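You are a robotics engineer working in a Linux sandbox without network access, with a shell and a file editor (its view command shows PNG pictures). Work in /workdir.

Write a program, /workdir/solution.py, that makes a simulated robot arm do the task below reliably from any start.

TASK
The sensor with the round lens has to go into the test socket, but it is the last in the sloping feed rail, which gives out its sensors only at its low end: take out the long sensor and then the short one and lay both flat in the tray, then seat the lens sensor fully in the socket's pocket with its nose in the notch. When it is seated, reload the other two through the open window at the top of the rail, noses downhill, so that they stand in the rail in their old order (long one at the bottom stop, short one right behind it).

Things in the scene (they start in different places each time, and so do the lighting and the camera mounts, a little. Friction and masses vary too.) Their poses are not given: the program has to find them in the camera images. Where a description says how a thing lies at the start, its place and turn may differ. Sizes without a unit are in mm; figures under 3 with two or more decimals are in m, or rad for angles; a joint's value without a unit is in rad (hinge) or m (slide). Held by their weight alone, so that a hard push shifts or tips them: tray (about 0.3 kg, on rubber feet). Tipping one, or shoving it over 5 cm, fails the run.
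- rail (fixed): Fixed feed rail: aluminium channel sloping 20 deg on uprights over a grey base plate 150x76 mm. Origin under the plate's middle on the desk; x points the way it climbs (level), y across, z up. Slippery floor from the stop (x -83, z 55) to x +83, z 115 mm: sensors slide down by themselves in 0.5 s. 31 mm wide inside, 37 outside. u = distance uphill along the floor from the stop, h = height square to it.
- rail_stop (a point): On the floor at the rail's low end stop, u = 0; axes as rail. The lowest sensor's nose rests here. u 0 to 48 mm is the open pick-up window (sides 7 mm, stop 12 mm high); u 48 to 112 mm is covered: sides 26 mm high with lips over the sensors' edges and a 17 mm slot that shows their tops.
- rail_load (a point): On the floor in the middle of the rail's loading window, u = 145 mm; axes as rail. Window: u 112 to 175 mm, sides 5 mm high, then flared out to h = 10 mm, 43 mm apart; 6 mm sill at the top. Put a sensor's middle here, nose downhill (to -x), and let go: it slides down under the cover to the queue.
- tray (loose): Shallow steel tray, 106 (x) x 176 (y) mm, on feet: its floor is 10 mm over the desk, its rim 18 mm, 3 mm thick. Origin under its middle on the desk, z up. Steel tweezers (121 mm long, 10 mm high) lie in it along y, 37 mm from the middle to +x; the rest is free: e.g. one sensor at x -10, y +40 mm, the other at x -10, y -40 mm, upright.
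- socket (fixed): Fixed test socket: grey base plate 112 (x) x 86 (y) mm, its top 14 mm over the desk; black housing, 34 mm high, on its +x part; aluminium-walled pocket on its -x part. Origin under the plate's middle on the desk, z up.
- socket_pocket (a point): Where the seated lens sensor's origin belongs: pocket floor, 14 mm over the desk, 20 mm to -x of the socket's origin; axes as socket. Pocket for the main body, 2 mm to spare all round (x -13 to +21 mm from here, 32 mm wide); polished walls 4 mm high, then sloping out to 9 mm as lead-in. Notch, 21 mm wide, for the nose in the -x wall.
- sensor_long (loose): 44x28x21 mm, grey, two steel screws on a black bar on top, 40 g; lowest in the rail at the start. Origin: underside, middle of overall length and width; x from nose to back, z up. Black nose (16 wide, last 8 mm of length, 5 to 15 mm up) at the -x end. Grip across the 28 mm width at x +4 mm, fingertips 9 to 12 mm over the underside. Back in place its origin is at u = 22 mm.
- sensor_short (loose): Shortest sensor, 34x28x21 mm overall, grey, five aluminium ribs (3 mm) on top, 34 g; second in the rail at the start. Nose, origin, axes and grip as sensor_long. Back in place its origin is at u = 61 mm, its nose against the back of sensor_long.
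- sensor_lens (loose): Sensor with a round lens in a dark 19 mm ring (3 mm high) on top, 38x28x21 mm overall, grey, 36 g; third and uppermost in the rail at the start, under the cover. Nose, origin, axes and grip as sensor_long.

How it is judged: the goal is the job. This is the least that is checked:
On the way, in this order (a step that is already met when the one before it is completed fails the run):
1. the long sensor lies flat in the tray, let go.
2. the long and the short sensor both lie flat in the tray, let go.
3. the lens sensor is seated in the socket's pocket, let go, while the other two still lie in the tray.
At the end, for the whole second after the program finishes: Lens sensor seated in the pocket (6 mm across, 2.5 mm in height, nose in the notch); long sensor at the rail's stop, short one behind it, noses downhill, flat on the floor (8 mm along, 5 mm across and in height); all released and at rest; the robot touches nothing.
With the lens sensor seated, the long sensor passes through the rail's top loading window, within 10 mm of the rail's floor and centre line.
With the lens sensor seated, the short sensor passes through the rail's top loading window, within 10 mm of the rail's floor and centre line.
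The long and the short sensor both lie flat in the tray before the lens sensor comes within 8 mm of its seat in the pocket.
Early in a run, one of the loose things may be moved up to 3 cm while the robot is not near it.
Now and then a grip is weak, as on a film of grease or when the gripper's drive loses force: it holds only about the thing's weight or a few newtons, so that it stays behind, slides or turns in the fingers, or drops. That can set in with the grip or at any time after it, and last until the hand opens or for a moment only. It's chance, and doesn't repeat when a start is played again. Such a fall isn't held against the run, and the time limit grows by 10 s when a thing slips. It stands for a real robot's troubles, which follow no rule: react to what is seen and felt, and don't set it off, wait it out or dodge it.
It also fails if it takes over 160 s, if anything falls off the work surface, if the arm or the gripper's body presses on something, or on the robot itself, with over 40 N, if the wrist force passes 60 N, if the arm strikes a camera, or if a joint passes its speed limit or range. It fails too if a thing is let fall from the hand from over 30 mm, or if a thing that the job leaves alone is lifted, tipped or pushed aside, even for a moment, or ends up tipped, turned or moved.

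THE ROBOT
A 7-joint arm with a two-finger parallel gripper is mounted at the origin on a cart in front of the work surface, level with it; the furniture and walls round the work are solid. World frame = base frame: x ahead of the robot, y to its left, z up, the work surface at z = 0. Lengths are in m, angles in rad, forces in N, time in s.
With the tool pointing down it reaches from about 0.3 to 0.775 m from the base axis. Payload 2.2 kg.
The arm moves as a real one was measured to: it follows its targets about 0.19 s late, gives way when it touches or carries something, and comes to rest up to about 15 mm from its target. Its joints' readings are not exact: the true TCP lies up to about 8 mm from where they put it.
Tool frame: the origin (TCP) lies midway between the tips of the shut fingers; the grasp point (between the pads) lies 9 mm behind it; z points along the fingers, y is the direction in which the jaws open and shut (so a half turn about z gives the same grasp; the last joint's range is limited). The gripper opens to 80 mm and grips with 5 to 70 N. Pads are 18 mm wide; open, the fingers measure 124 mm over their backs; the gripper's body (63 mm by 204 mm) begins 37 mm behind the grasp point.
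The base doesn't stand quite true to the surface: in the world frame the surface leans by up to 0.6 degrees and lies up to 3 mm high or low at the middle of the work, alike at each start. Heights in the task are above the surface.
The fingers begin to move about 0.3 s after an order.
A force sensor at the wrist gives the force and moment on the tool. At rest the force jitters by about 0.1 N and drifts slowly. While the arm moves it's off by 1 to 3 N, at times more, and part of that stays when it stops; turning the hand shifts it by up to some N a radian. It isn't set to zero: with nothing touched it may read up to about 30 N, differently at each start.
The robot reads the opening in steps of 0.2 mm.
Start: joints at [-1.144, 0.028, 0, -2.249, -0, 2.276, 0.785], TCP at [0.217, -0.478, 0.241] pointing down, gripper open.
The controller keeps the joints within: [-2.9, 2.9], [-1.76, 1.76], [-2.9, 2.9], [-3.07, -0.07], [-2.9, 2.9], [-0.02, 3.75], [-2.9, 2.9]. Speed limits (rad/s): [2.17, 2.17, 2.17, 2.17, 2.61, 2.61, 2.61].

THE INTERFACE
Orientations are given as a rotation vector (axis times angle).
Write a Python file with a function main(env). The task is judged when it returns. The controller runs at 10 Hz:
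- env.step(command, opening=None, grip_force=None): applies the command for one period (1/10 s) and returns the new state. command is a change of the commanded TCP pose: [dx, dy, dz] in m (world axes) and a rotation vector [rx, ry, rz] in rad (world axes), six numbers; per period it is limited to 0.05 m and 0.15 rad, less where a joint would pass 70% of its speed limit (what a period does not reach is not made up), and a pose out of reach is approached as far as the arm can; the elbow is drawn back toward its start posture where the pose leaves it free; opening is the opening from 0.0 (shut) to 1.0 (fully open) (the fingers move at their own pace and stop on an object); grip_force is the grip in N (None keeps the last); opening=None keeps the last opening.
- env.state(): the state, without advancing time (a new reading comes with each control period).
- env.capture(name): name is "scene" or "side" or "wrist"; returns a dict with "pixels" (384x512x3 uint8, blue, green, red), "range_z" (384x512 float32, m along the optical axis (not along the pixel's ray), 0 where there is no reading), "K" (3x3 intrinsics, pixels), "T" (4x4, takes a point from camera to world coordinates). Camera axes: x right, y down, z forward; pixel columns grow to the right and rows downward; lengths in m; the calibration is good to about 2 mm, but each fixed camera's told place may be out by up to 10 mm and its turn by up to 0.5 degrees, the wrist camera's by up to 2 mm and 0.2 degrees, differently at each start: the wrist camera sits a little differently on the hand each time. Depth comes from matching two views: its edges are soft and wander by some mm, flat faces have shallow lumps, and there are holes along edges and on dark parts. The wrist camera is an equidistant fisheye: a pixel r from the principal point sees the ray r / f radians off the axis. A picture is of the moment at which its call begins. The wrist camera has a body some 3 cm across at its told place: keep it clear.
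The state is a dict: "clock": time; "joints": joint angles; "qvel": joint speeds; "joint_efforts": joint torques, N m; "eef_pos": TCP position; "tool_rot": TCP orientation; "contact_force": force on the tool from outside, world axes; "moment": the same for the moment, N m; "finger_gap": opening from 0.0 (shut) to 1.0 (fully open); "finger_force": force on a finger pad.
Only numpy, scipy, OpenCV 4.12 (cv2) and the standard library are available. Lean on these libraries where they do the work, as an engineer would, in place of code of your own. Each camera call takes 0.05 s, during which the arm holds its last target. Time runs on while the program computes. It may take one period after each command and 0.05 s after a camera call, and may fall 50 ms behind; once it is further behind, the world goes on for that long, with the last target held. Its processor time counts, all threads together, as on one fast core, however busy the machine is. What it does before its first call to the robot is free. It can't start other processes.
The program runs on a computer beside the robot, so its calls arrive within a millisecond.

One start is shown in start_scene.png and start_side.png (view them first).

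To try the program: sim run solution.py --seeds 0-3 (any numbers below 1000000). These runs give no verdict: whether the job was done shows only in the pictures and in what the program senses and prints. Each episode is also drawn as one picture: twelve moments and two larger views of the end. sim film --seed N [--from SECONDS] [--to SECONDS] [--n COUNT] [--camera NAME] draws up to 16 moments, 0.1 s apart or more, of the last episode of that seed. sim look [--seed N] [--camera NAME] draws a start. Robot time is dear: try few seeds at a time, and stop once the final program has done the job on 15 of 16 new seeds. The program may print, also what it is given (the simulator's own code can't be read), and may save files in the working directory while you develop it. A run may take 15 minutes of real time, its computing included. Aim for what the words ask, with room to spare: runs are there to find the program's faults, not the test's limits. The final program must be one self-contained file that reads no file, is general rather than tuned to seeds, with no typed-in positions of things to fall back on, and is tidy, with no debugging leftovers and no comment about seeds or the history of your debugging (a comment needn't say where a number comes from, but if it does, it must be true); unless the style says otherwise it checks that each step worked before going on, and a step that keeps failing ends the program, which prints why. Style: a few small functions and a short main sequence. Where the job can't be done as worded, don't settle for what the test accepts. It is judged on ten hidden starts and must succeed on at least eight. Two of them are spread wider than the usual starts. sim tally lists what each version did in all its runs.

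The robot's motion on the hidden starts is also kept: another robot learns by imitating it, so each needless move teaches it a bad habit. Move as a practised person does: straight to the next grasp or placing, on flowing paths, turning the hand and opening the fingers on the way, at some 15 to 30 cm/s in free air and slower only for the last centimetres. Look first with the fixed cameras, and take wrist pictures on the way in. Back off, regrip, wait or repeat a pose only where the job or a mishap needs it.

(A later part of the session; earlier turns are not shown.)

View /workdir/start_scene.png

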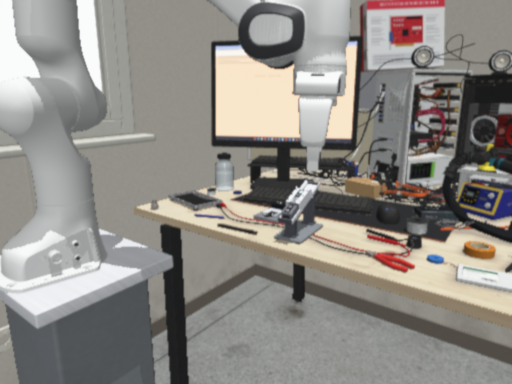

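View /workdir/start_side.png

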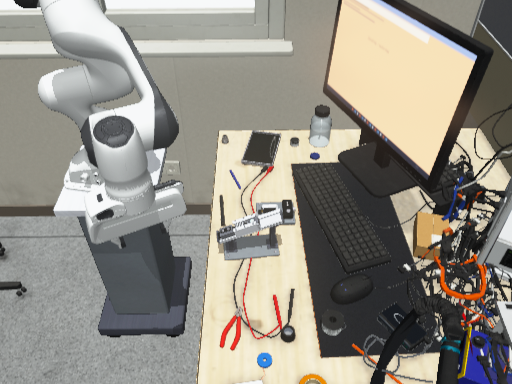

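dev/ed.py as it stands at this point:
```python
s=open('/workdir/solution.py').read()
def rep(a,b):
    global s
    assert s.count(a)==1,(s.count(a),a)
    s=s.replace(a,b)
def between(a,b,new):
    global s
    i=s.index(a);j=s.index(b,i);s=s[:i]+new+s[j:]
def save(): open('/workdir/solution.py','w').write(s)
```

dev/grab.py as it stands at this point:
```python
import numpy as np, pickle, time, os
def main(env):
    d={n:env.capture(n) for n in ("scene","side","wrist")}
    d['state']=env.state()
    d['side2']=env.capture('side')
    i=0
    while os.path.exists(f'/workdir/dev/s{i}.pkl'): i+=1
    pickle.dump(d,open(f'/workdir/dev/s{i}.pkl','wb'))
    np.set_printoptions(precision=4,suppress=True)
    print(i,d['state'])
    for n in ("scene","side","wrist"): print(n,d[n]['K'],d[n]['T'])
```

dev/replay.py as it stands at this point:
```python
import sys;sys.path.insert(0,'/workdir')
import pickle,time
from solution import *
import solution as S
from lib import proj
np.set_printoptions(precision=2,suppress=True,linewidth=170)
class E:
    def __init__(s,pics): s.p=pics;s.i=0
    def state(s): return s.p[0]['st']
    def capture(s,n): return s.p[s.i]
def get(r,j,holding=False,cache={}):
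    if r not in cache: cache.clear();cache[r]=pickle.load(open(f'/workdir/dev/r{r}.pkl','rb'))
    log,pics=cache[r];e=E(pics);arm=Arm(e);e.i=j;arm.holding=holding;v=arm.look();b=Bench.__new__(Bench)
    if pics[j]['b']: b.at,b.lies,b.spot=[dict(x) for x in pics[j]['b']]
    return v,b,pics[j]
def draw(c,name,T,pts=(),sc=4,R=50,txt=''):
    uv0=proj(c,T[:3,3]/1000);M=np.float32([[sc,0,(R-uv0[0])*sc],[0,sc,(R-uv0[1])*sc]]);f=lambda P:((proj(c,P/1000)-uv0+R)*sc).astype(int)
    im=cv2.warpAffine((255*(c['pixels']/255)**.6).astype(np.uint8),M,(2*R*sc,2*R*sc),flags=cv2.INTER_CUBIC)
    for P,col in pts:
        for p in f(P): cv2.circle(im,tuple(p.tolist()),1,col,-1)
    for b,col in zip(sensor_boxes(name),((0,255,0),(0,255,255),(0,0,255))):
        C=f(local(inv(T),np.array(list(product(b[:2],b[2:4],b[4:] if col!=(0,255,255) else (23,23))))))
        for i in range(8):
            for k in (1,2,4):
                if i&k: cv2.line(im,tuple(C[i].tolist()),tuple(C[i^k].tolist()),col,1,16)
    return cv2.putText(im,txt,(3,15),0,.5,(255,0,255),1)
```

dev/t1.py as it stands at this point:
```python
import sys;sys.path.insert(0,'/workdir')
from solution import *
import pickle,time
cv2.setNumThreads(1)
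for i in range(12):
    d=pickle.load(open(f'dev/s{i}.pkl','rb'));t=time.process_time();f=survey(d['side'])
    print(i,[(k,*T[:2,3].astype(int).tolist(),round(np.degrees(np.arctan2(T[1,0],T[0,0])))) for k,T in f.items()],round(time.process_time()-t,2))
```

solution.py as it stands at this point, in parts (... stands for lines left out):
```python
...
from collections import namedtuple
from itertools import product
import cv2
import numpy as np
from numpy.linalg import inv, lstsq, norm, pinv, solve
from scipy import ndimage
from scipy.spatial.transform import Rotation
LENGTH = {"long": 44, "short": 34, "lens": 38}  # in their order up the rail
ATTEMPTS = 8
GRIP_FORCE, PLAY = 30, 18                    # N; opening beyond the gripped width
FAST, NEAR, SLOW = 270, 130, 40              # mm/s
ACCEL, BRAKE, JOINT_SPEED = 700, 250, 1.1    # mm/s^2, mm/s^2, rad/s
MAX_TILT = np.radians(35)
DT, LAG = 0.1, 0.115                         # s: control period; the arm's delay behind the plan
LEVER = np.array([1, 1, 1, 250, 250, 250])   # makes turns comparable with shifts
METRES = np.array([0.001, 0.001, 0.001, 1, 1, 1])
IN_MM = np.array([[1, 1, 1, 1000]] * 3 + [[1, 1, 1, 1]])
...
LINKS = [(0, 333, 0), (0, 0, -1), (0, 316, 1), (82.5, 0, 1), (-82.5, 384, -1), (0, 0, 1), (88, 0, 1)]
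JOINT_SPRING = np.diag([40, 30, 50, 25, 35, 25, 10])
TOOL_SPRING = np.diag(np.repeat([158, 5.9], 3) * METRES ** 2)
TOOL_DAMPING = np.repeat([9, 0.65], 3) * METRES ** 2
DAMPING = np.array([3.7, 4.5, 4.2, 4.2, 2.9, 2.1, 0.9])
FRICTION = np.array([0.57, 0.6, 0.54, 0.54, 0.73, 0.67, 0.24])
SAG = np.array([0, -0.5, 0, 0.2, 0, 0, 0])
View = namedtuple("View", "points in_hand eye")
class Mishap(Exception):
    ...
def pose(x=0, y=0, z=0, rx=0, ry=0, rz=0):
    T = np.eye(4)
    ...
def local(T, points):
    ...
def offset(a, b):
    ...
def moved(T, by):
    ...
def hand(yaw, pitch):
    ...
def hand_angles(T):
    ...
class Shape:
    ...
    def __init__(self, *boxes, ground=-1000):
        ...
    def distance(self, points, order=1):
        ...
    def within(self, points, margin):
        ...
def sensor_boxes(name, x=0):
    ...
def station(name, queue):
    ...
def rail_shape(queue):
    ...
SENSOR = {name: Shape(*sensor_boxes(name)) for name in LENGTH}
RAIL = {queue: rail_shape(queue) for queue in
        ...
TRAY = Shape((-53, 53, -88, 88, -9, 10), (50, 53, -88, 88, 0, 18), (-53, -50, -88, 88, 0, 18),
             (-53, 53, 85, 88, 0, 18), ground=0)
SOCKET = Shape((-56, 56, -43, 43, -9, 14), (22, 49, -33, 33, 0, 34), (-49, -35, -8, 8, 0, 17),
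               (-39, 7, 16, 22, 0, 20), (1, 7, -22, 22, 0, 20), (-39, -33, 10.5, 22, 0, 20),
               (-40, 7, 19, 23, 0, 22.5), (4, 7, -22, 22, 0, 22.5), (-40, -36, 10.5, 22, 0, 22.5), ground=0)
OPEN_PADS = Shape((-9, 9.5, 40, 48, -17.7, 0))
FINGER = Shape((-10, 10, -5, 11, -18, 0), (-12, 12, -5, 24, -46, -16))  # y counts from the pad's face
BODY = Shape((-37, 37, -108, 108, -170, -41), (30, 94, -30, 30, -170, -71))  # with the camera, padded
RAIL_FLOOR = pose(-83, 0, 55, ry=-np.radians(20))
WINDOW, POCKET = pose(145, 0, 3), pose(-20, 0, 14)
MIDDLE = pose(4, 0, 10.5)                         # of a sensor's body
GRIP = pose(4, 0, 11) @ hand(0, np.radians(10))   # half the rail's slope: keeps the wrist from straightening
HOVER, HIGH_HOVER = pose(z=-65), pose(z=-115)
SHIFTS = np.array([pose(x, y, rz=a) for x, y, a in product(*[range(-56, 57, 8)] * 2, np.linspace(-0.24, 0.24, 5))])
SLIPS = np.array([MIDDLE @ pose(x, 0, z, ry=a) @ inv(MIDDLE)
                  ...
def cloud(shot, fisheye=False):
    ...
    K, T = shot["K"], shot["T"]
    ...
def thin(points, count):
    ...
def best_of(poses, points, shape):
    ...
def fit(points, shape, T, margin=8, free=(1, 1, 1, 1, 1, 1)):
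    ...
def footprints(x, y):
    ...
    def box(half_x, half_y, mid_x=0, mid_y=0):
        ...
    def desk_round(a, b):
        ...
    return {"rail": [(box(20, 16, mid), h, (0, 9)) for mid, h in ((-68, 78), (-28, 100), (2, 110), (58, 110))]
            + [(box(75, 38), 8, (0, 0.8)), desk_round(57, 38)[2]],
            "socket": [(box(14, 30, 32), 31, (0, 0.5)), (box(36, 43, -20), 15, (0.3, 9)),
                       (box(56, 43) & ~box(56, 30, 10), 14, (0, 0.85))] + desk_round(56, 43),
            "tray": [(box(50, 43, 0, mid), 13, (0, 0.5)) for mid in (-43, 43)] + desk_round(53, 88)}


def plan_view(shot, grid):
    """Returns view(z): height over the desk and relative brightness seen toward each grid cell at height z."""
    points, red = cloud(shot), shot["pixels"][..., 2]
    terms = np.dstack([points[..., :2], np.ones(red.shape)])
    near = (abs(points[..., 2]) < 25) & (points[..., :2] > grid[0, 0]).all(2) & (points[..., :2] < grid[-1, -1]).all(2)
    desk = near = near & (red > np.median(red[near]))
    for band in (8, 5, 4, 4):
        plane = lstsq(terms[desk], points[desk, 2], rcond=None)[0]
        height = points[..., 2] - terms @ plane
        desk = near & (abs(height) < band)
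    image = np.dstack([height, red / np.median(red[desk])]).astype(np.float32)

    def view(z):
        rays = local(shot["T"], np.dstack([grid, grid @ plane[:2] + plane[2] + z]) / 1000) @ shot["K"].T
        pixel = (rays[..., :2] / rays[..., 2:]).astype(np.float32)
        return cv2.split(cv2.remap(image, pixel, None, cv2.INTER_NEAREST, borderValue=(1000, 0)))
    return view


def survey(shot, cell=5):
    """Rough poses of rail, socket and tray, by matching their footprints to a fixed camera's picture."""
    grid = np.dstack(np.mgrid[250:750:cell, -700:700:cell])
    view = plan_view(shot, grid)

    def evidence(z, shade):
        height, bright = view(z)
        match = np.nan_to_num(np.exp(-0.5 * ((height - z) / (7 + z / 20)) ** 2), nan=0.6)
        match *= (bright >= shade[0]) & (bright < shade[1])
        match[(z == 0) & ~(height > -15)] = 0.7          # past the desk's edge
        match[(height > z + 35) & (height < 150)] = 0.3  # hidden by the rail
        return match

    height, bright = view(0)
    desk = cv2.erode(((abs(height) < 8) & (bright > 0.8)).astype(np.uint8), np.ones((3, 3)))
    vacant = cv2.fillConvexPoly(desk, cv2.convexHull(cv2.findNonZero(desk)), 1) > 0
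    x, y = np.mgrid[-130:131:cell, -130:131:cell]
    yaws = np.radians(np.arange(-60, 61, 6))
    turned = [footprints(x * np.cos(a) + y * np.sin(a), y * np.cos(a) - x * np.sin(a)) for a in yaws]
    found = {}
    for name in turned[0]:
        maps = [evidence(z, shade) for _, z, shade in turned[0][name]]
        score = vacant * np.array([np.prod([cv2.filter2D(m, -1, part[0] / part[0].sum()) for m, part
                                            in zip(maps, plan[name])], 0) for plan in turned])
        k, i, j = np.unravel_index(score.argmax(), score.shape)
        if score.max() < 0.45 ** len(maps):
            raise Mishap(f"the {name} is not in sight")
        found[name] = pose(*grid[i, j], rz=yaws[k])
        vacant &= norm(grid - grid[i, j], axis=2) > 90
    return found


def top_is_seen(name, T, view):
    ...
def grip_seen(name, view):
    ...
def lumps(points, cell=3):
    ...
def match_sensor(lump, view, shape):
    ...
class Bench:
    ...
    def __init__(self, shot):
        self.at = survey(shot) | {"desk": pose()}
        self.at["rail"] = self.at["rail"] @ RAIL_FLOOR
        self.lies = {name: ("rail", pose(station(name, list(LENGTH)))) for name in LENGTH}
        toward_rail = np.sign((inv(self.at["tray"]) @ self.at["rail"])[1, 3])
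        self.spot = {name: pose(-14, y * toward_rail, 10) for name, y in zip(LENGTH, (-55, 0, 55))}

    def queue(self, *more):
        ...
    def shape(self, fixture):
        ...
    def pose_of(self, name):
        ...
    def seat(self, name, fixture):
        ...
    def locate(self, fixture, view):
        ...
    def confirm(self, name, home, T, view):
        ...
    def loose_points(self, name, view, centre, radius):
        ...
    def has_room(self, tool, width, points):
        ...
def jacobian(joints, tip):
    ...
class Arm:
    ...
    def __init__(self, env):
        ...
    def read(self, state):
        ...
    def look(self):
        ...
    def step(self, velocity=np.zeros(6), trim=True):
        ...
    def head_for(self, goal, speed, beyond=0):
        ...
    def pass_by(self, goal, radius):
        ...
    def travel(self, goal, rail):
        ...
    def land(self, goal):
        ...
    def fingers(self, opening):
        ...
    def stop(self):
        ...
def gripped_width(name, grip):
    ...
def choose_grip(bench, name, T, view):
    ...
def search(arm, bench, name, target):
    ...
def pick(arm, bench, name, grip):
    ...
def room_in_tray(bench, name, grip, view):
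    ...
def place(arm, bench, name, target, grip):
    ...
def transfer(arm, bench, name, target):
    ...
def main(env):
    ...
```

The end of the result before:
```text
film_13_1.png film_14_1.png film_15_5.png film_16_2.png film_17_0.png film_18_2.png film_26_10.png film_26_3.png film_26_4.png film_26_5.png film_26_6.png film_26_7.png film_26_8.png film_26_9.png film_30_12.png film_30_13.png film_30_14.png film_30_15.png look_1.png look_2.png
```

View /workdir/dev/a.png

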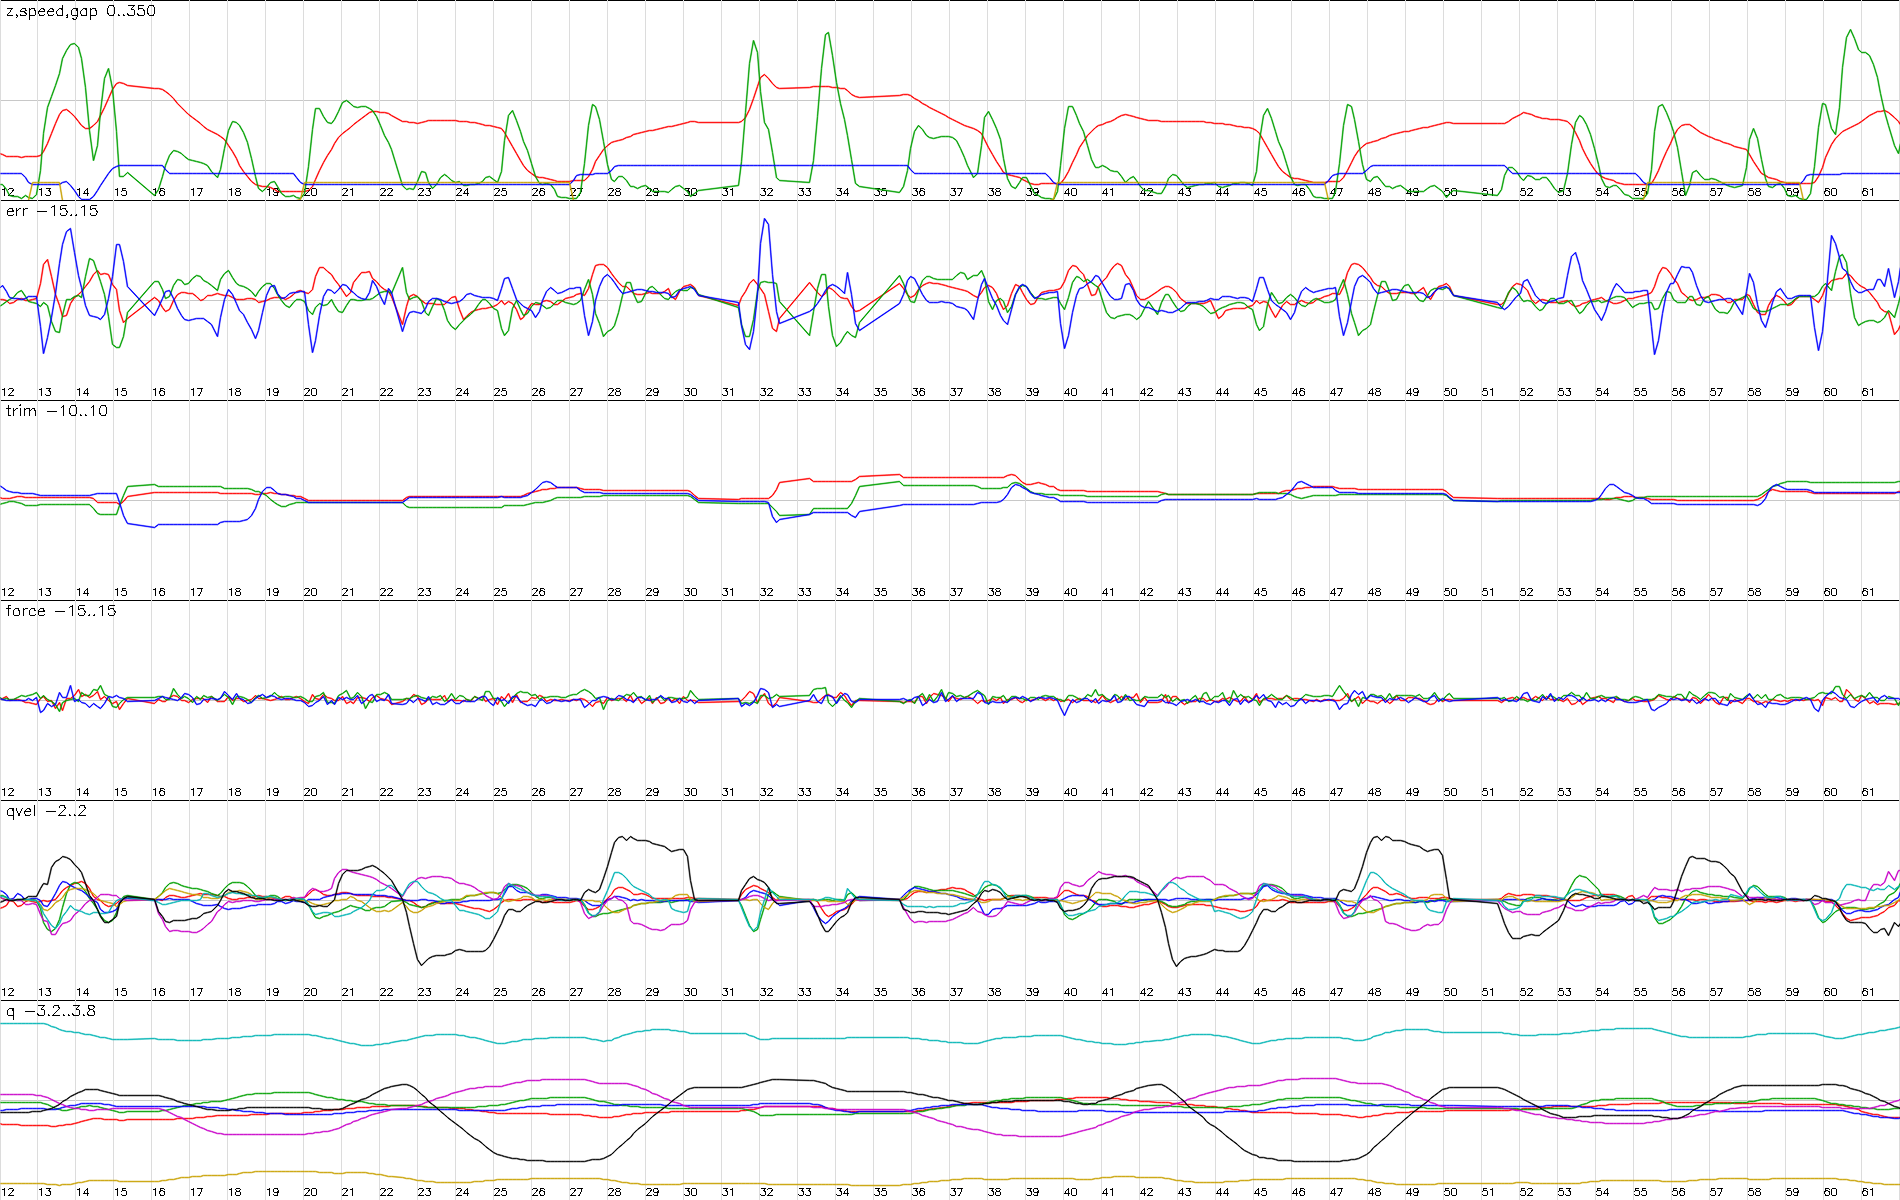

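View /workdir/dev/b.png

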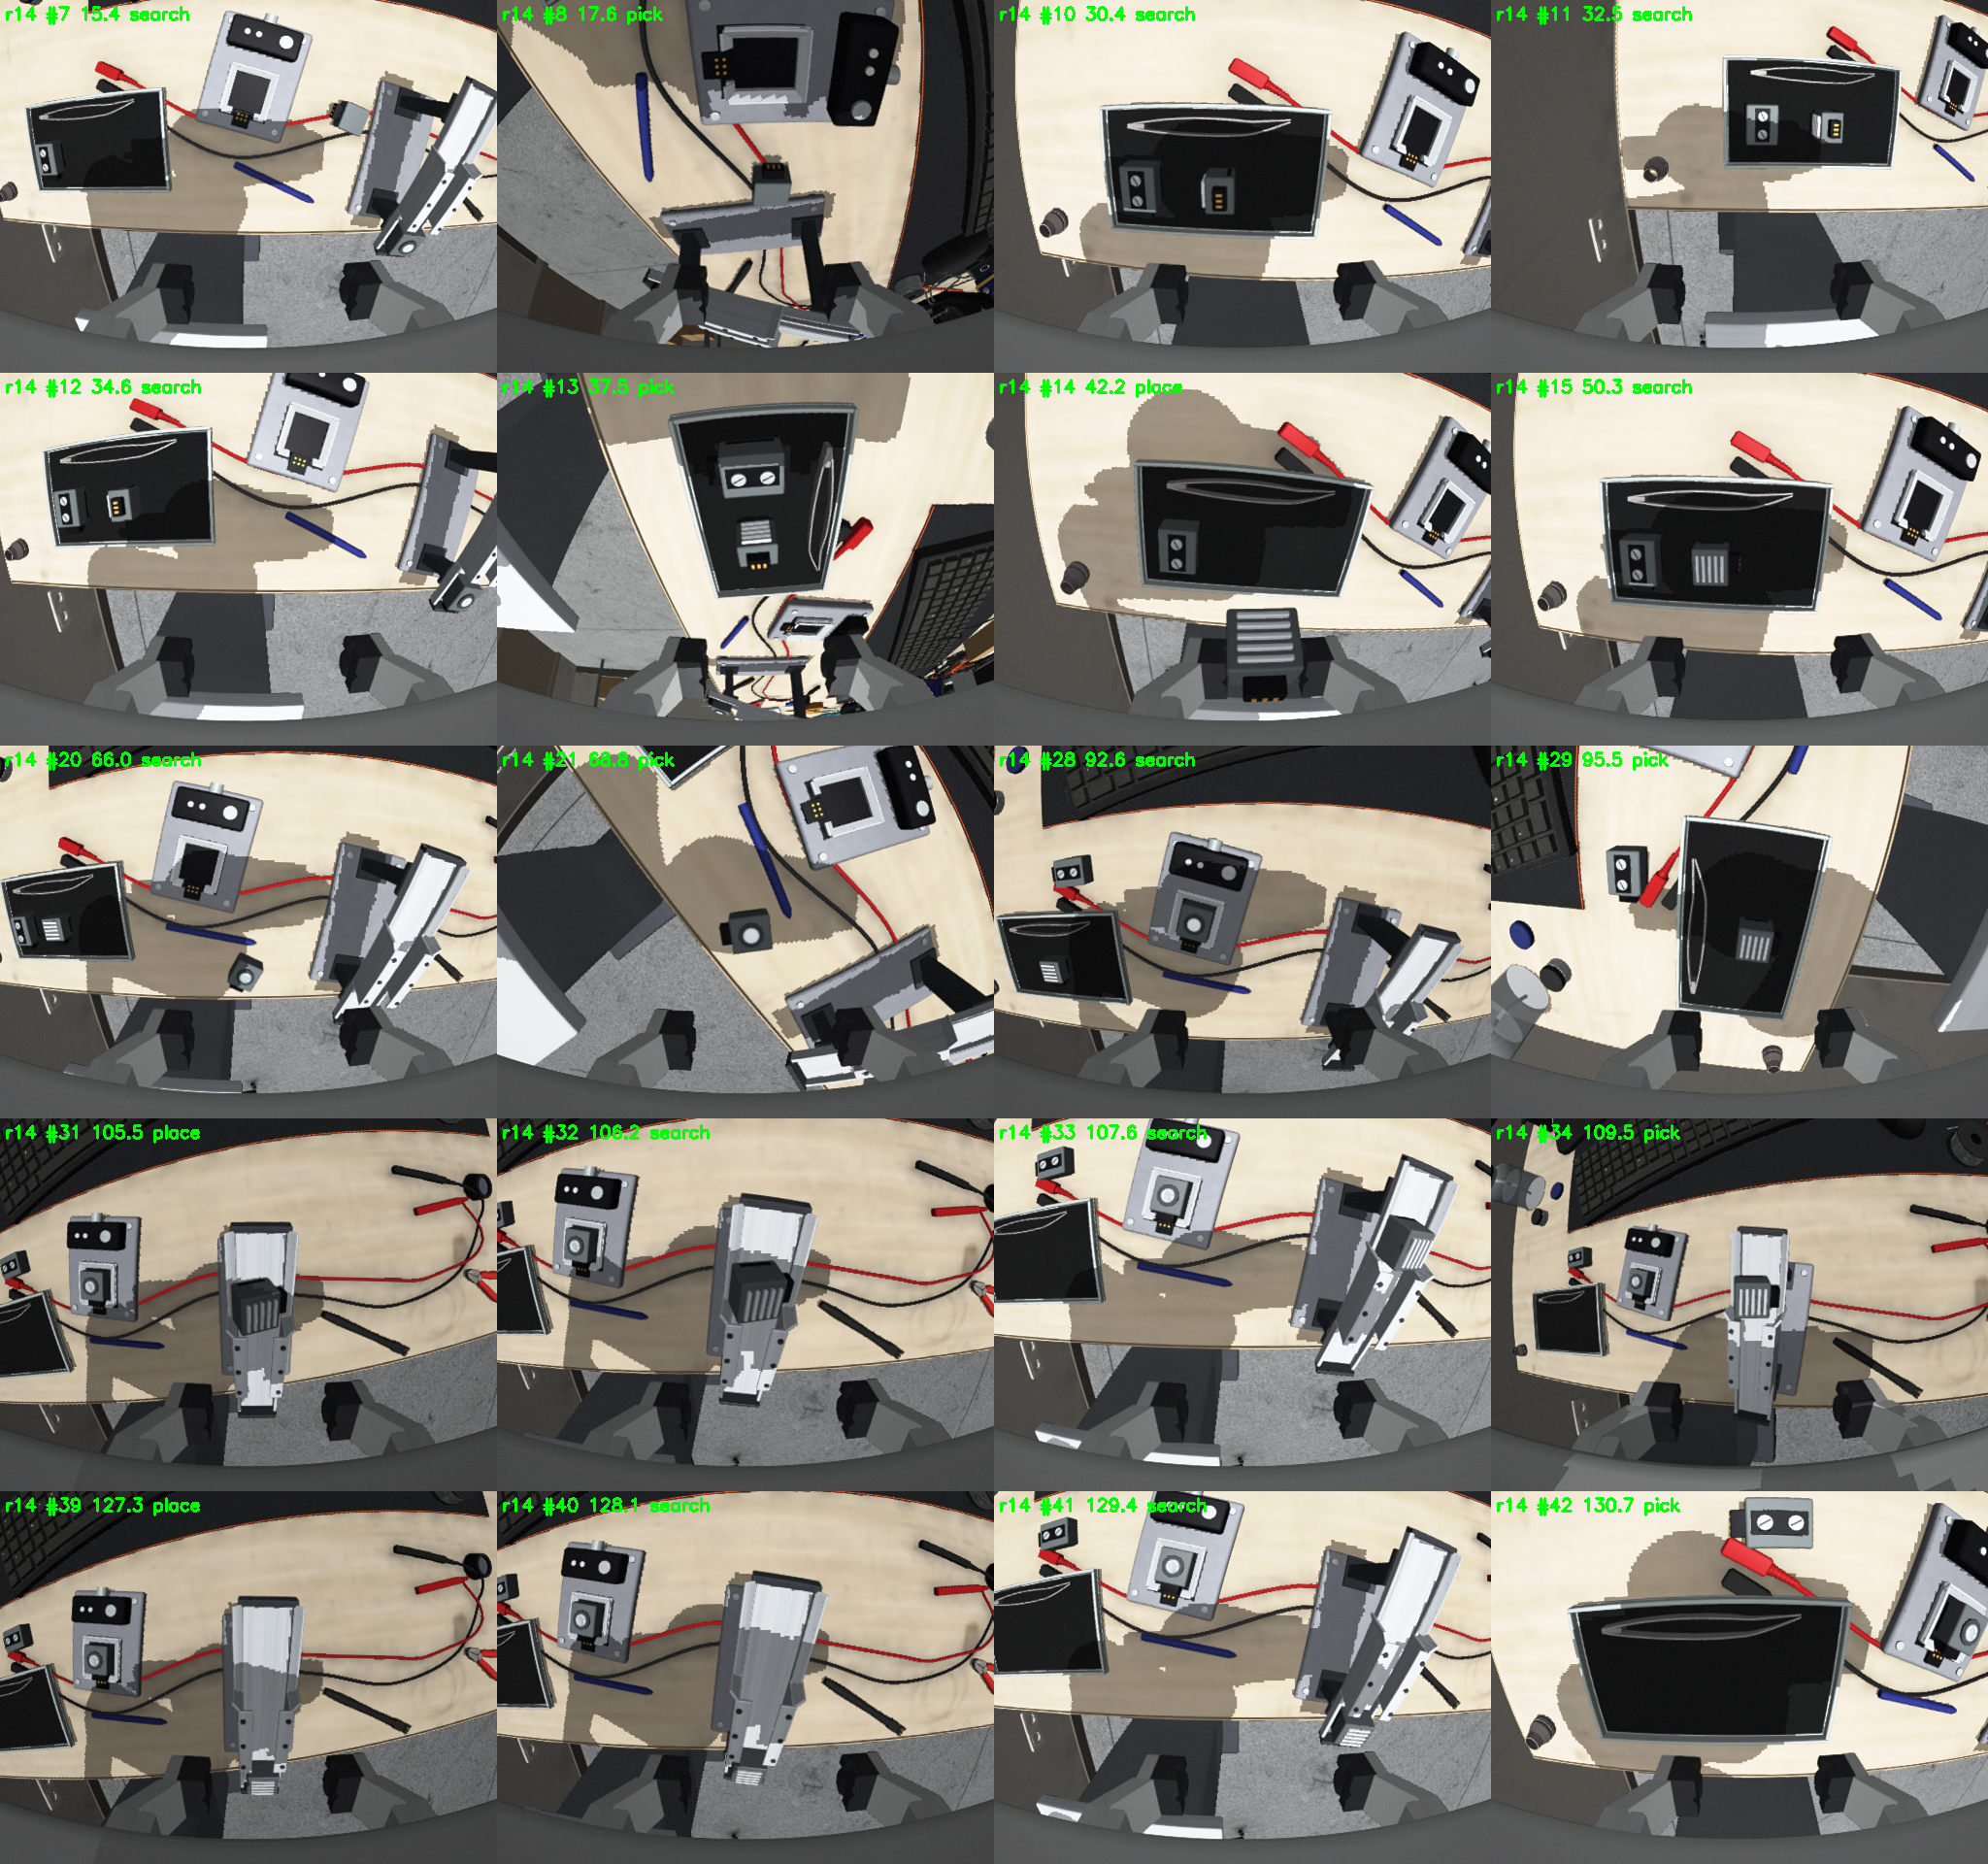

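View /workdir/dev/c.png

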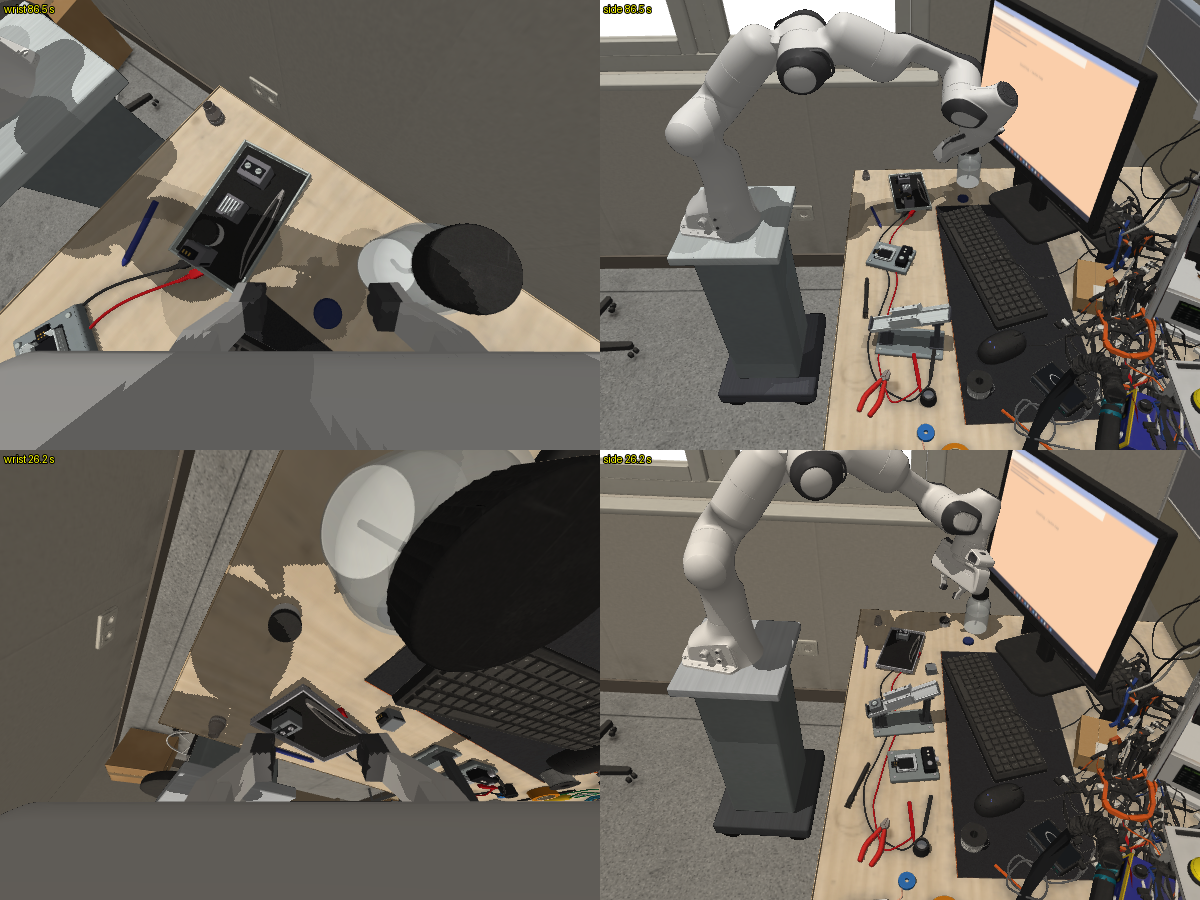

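```bash
cd /workdir/dev; python3 - <<'E'
from ed import *
between("def plan_view","    def evidence",'''def level(shot):
    """A fixed camera's desk plane, its points with z taken from that plane, and brightness over the desk's."""
    points, red = cloud(shot), shot["pixels"][..., 2]
    terms = np.dstack([points[..., :2], np.ones(red.shape)])
    near = (abs(points[..., 2]) < 25) & ((points[..., :2] > PLAN[0, 0]) & (points[..., :2] < PLAN[-1, -1])).all(2)
    desk = near = near & (red > np.median(red[near]))
    for band in (8, 5, 4, 4):
        plane = lstsq(terms[desk], points[desk, 2], rcond=None)[0]
        desk = near & (abs(points[..., 2] - terms @ plane) < band)
    points[..., 2] -= terms @ plane
    return plane, points, np.float32(red / np.median(red[desk]))


def survey(shot):
    """Rough poses of rail, socket and tray from their footprints, and points of all else that stands up."""
    plane, points, brightness = level(shot)

    def view(z):
        rays = local(shot["T"], np.dstack([PLAN, PLAN @ plane[:2] + plane[2] + z]) / 1000) @ shot["K"].T
        return cv2.split(cv2.remap(np.dstack([points[..., 2], brightness]), np.float32(rays[..., :2] / rays[..., 2:]),
                                   None, cv2.INTER_NEAREST, borderValue=(1000, 0)))

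''')
rep("-130:131:cell, -130:131:cell","-130:131:5, -130:131:5")
rep("    found = {}\n","    found, clutter = {}, points[(points[..., 2] > 13) & ((points[..., 2] < 60) | (points[..., 0] > 400))]  # not the arm\n")
rep('''pose(*grid[i, j], rz=yaws[k])
        vacant &= norm(grid - grid[i, j], axis=2) > 90
    return found''','''pose(*PLAN[i, j], rz=yaws[k])
        vacant &= norm(PLAN - PLAN[i, j], axis=2) > 90
        half = {"rail": (125, 200, 150), "socket": (80, 70, 60), "tray": (75, 115, 60)}[name]  # with smeared edges
        clutter = clutter[(abs(local(found[name], clutter)) > half).any(1)]
    return found, clutter''')
rep("SHIFTS = ","PLAN = np.dstack(np.mgrid[250:750:5, -700:700:5])  # the part of the desk's plane within reach\nSHIFTS = ")
rep('''        self.at = survey(shot) | {"desk": pose()}
        self.at["rail"] = self.at["rail"] @ RAIL_FLOOR
''','''        self.at, self.clutter = survey(shot)
        self.at.update(rail=self.at["rail"] @ RAIL_FLOOR, desk=pose())
''')
save()
E
cd ..; sim run dev/grab.py --seeds 100-135 >/dev/null; cat > dev/t1.py <<'E'
from replay import *
ims=[];a=int(sys.argv[1])
for i in range(a,a+24):
    d=pickle.load(open(f'dev/s{i}.pkl','rb'));c=d['side'];f,cl=survey(c);pl,P,br=level(c)
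    im=cv2.resize(c['pixels'],None,fx=1.5,fy=1.5,interpolation=cv2.INTER_CUBIC)
    def pr(Q):
        Q=Q.copy();Q[:,2]+=Q[:,:2]@pl[:2]+pl[2];r=local(c['T'],Q/1000)@c['K'].T;return (r[:,:2]/r[:,2:]*1.5+.5).astype(np.int32)
    for k,(x,y,z) in dict(rail=(75,38,8),socket=(56,43,14),tray=(53,88,16)).items():
        cv2.polylines(im,[pr(local(inv(f[k]),np.array([[x,y,z],[x,-y,z],[-x,-y,z],[-x,y,z]])))],True,(0,200,0),1,16)
    for p in pr(cl[cl[:,0]<650]): cv2.circle(im,tuple(p.tolist()),0,(255,0,255))
    ims.append(cv2.putText(im[150:520,280:520].copy(),str(i),(5,20),0,.6,(0,0,255),2))
    print(i,[(k,*T[:2,3].astype(int).tolist(),round(np.degrees(np.arctan2(T[1,0],T[0,0])))) for k,T in f.items()])
cv2.imwrite(sys.argv[2],np.vstack([np.hstack(ims[i:i+8]) for i in (0,8,16)]))
E
export OMP_NUM_THREADS=1; python3 dev/t1.py 0 dev/a.png | tail -12; python3 dev/t1.py 24 dev/b.png
```

View /workdir/dev/a.png

View /workdir/dev/b.png

```text
12 [('rail', 500, -165, 0), ('socket', 475, -470, 0), ('tray', 475, 125, 0)]
13 [('rail', 470, -310, -12), ('socket', 435, 60, 12), ('tray', 435, -115, -6)]
14 [('rail', 500, -450, 12), ('socket', 465, 15, 6), ('tray', 510, -205, 6)]
15 [('rail', 435, -415, 6), ('socket', 415, -175, -6), ('tray', 455, 65, 0)]
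16 [('rail', 480, 170, 0), ('socket', 440, -410, -6), ('tray', 465, -90, 0)]
17 [('rail', 480, -370, 6), ('socket', 465, -160, 12), ('tray', 450, 90, 0)]
18 [('rail', 515, -235, 6), ('socket', 520, 115, 6), ('tray', 475, -440, 0)]
19 [('rail', 505, -345, 0), ('socket', 560, 135, -6), ('tray', 480, -145, -12)]
20 [('rail', 495, -465, -6), ('socket', 470, -240, 18), ('tray', 470, 60, 0)]
21 [('rail', 455, -270, 0), ('socket', 475, 85, 6), ('tray', 460, -65, 0)]
22 [('rail', 445, -330, 0), ('socket', 485, 125, 6), ('tray', 480, -100, -6)]
23 [('rail', 475, -305, 6), ('socket', 510, 90, 12), ('tray', 440, -130, -48)]
24 [('rail', 510, 85, -18), ('socket', 495, -450, -6), ('tray', 500, -130, 12)]
25 [('rail', 485, -200, 12), ('socket', 520, -345, -6), ('tray', 485, 90, 0)]
26 [('rail', 475, -210, 12), ('socket', 515, -455, -6), ('tray', 485, 85, -6)]
27 [('rail', 500, -115, 12), ('socket', 530, 145, -6), ('tray', 470, -325, -12)]
28 [('rail', 500, -445, 18), ('socket', 525, -190, 0), ('tray', 485, 15, -6)]
29 [('rail', 505, 180, 0), ('socket', 505, 310, -60), ('tray', 415, -265, 0)]
30 [('rail', 560, 155, -6), ('socket', 520, -245, 12), ('tray', 500, -420, 12)]
31 [('rail', 510, -230, -6), ('socket', 500, 130, -18), ('tray', 495, -420, 12)]
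32 [('rail', 500, 155, 6), ('socket', 510, -190, -6), ('tray', 495, -375, 6)]
33 [('rail', 540, 90, 12), ('socket', 505, -130, 0), ('tray', 505, -410, 0)]
34 [('rail', 455, -385, -6), ('socket', 525, 135, -12), ('tray', 490, -140, 0)]
35 [('rail', 510, 120, -12), ('socket', 480, -150, -6), ('tray', 495, -340, 0)]
36 [('rail', 480, -205, 12), ('socket', 485, 185, 6), ('tray', 445, -380, -6)]
37 [('rail', 505, -115, -6), ('socket', 550, 140, 12), ('tray', 505, -290, 6)]
38 [('rail', 520, 90, 12), ('socket', 490, -425, 18), ('tray', 490, -175, -12)]
39 [('rail', 505, -370, 12), ('socket', 480, 175, 12), ('tray', 470, -155, -6)]
40 [('rail', 455, -280, 0), ('socket', 485, 155, 12), ('tray', 480, -30, 0)]
41 [('rail', 495, -195, 12), ('socket', 535, 120, -6), ('tray', 480, -415, 12)]
42 [('rail', 450, -305, -6), ('socket', 500, 110, 6), ('tray', 455, -105, 0)]
43 [('rail', 535, 105, 6), ('socket', 500, -295, 6), ('tray', 515, -120, 6)]
Traceback (most recent call last):
  File "/workdir/dev/t1.py", line 4, in <module>
    d=pickle.load(open(f'dev/s{i}.pkl','rb'));c=d['side'];f,cl=survey(c);pl,P,br=level(c)
                                                               ~~~~~~^^^
  File "/workdir/solution.py", line 233, in survey
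    raise Mishap(f"the {name} is not in sight")
solution.Mishap: the tray is not in sight
```

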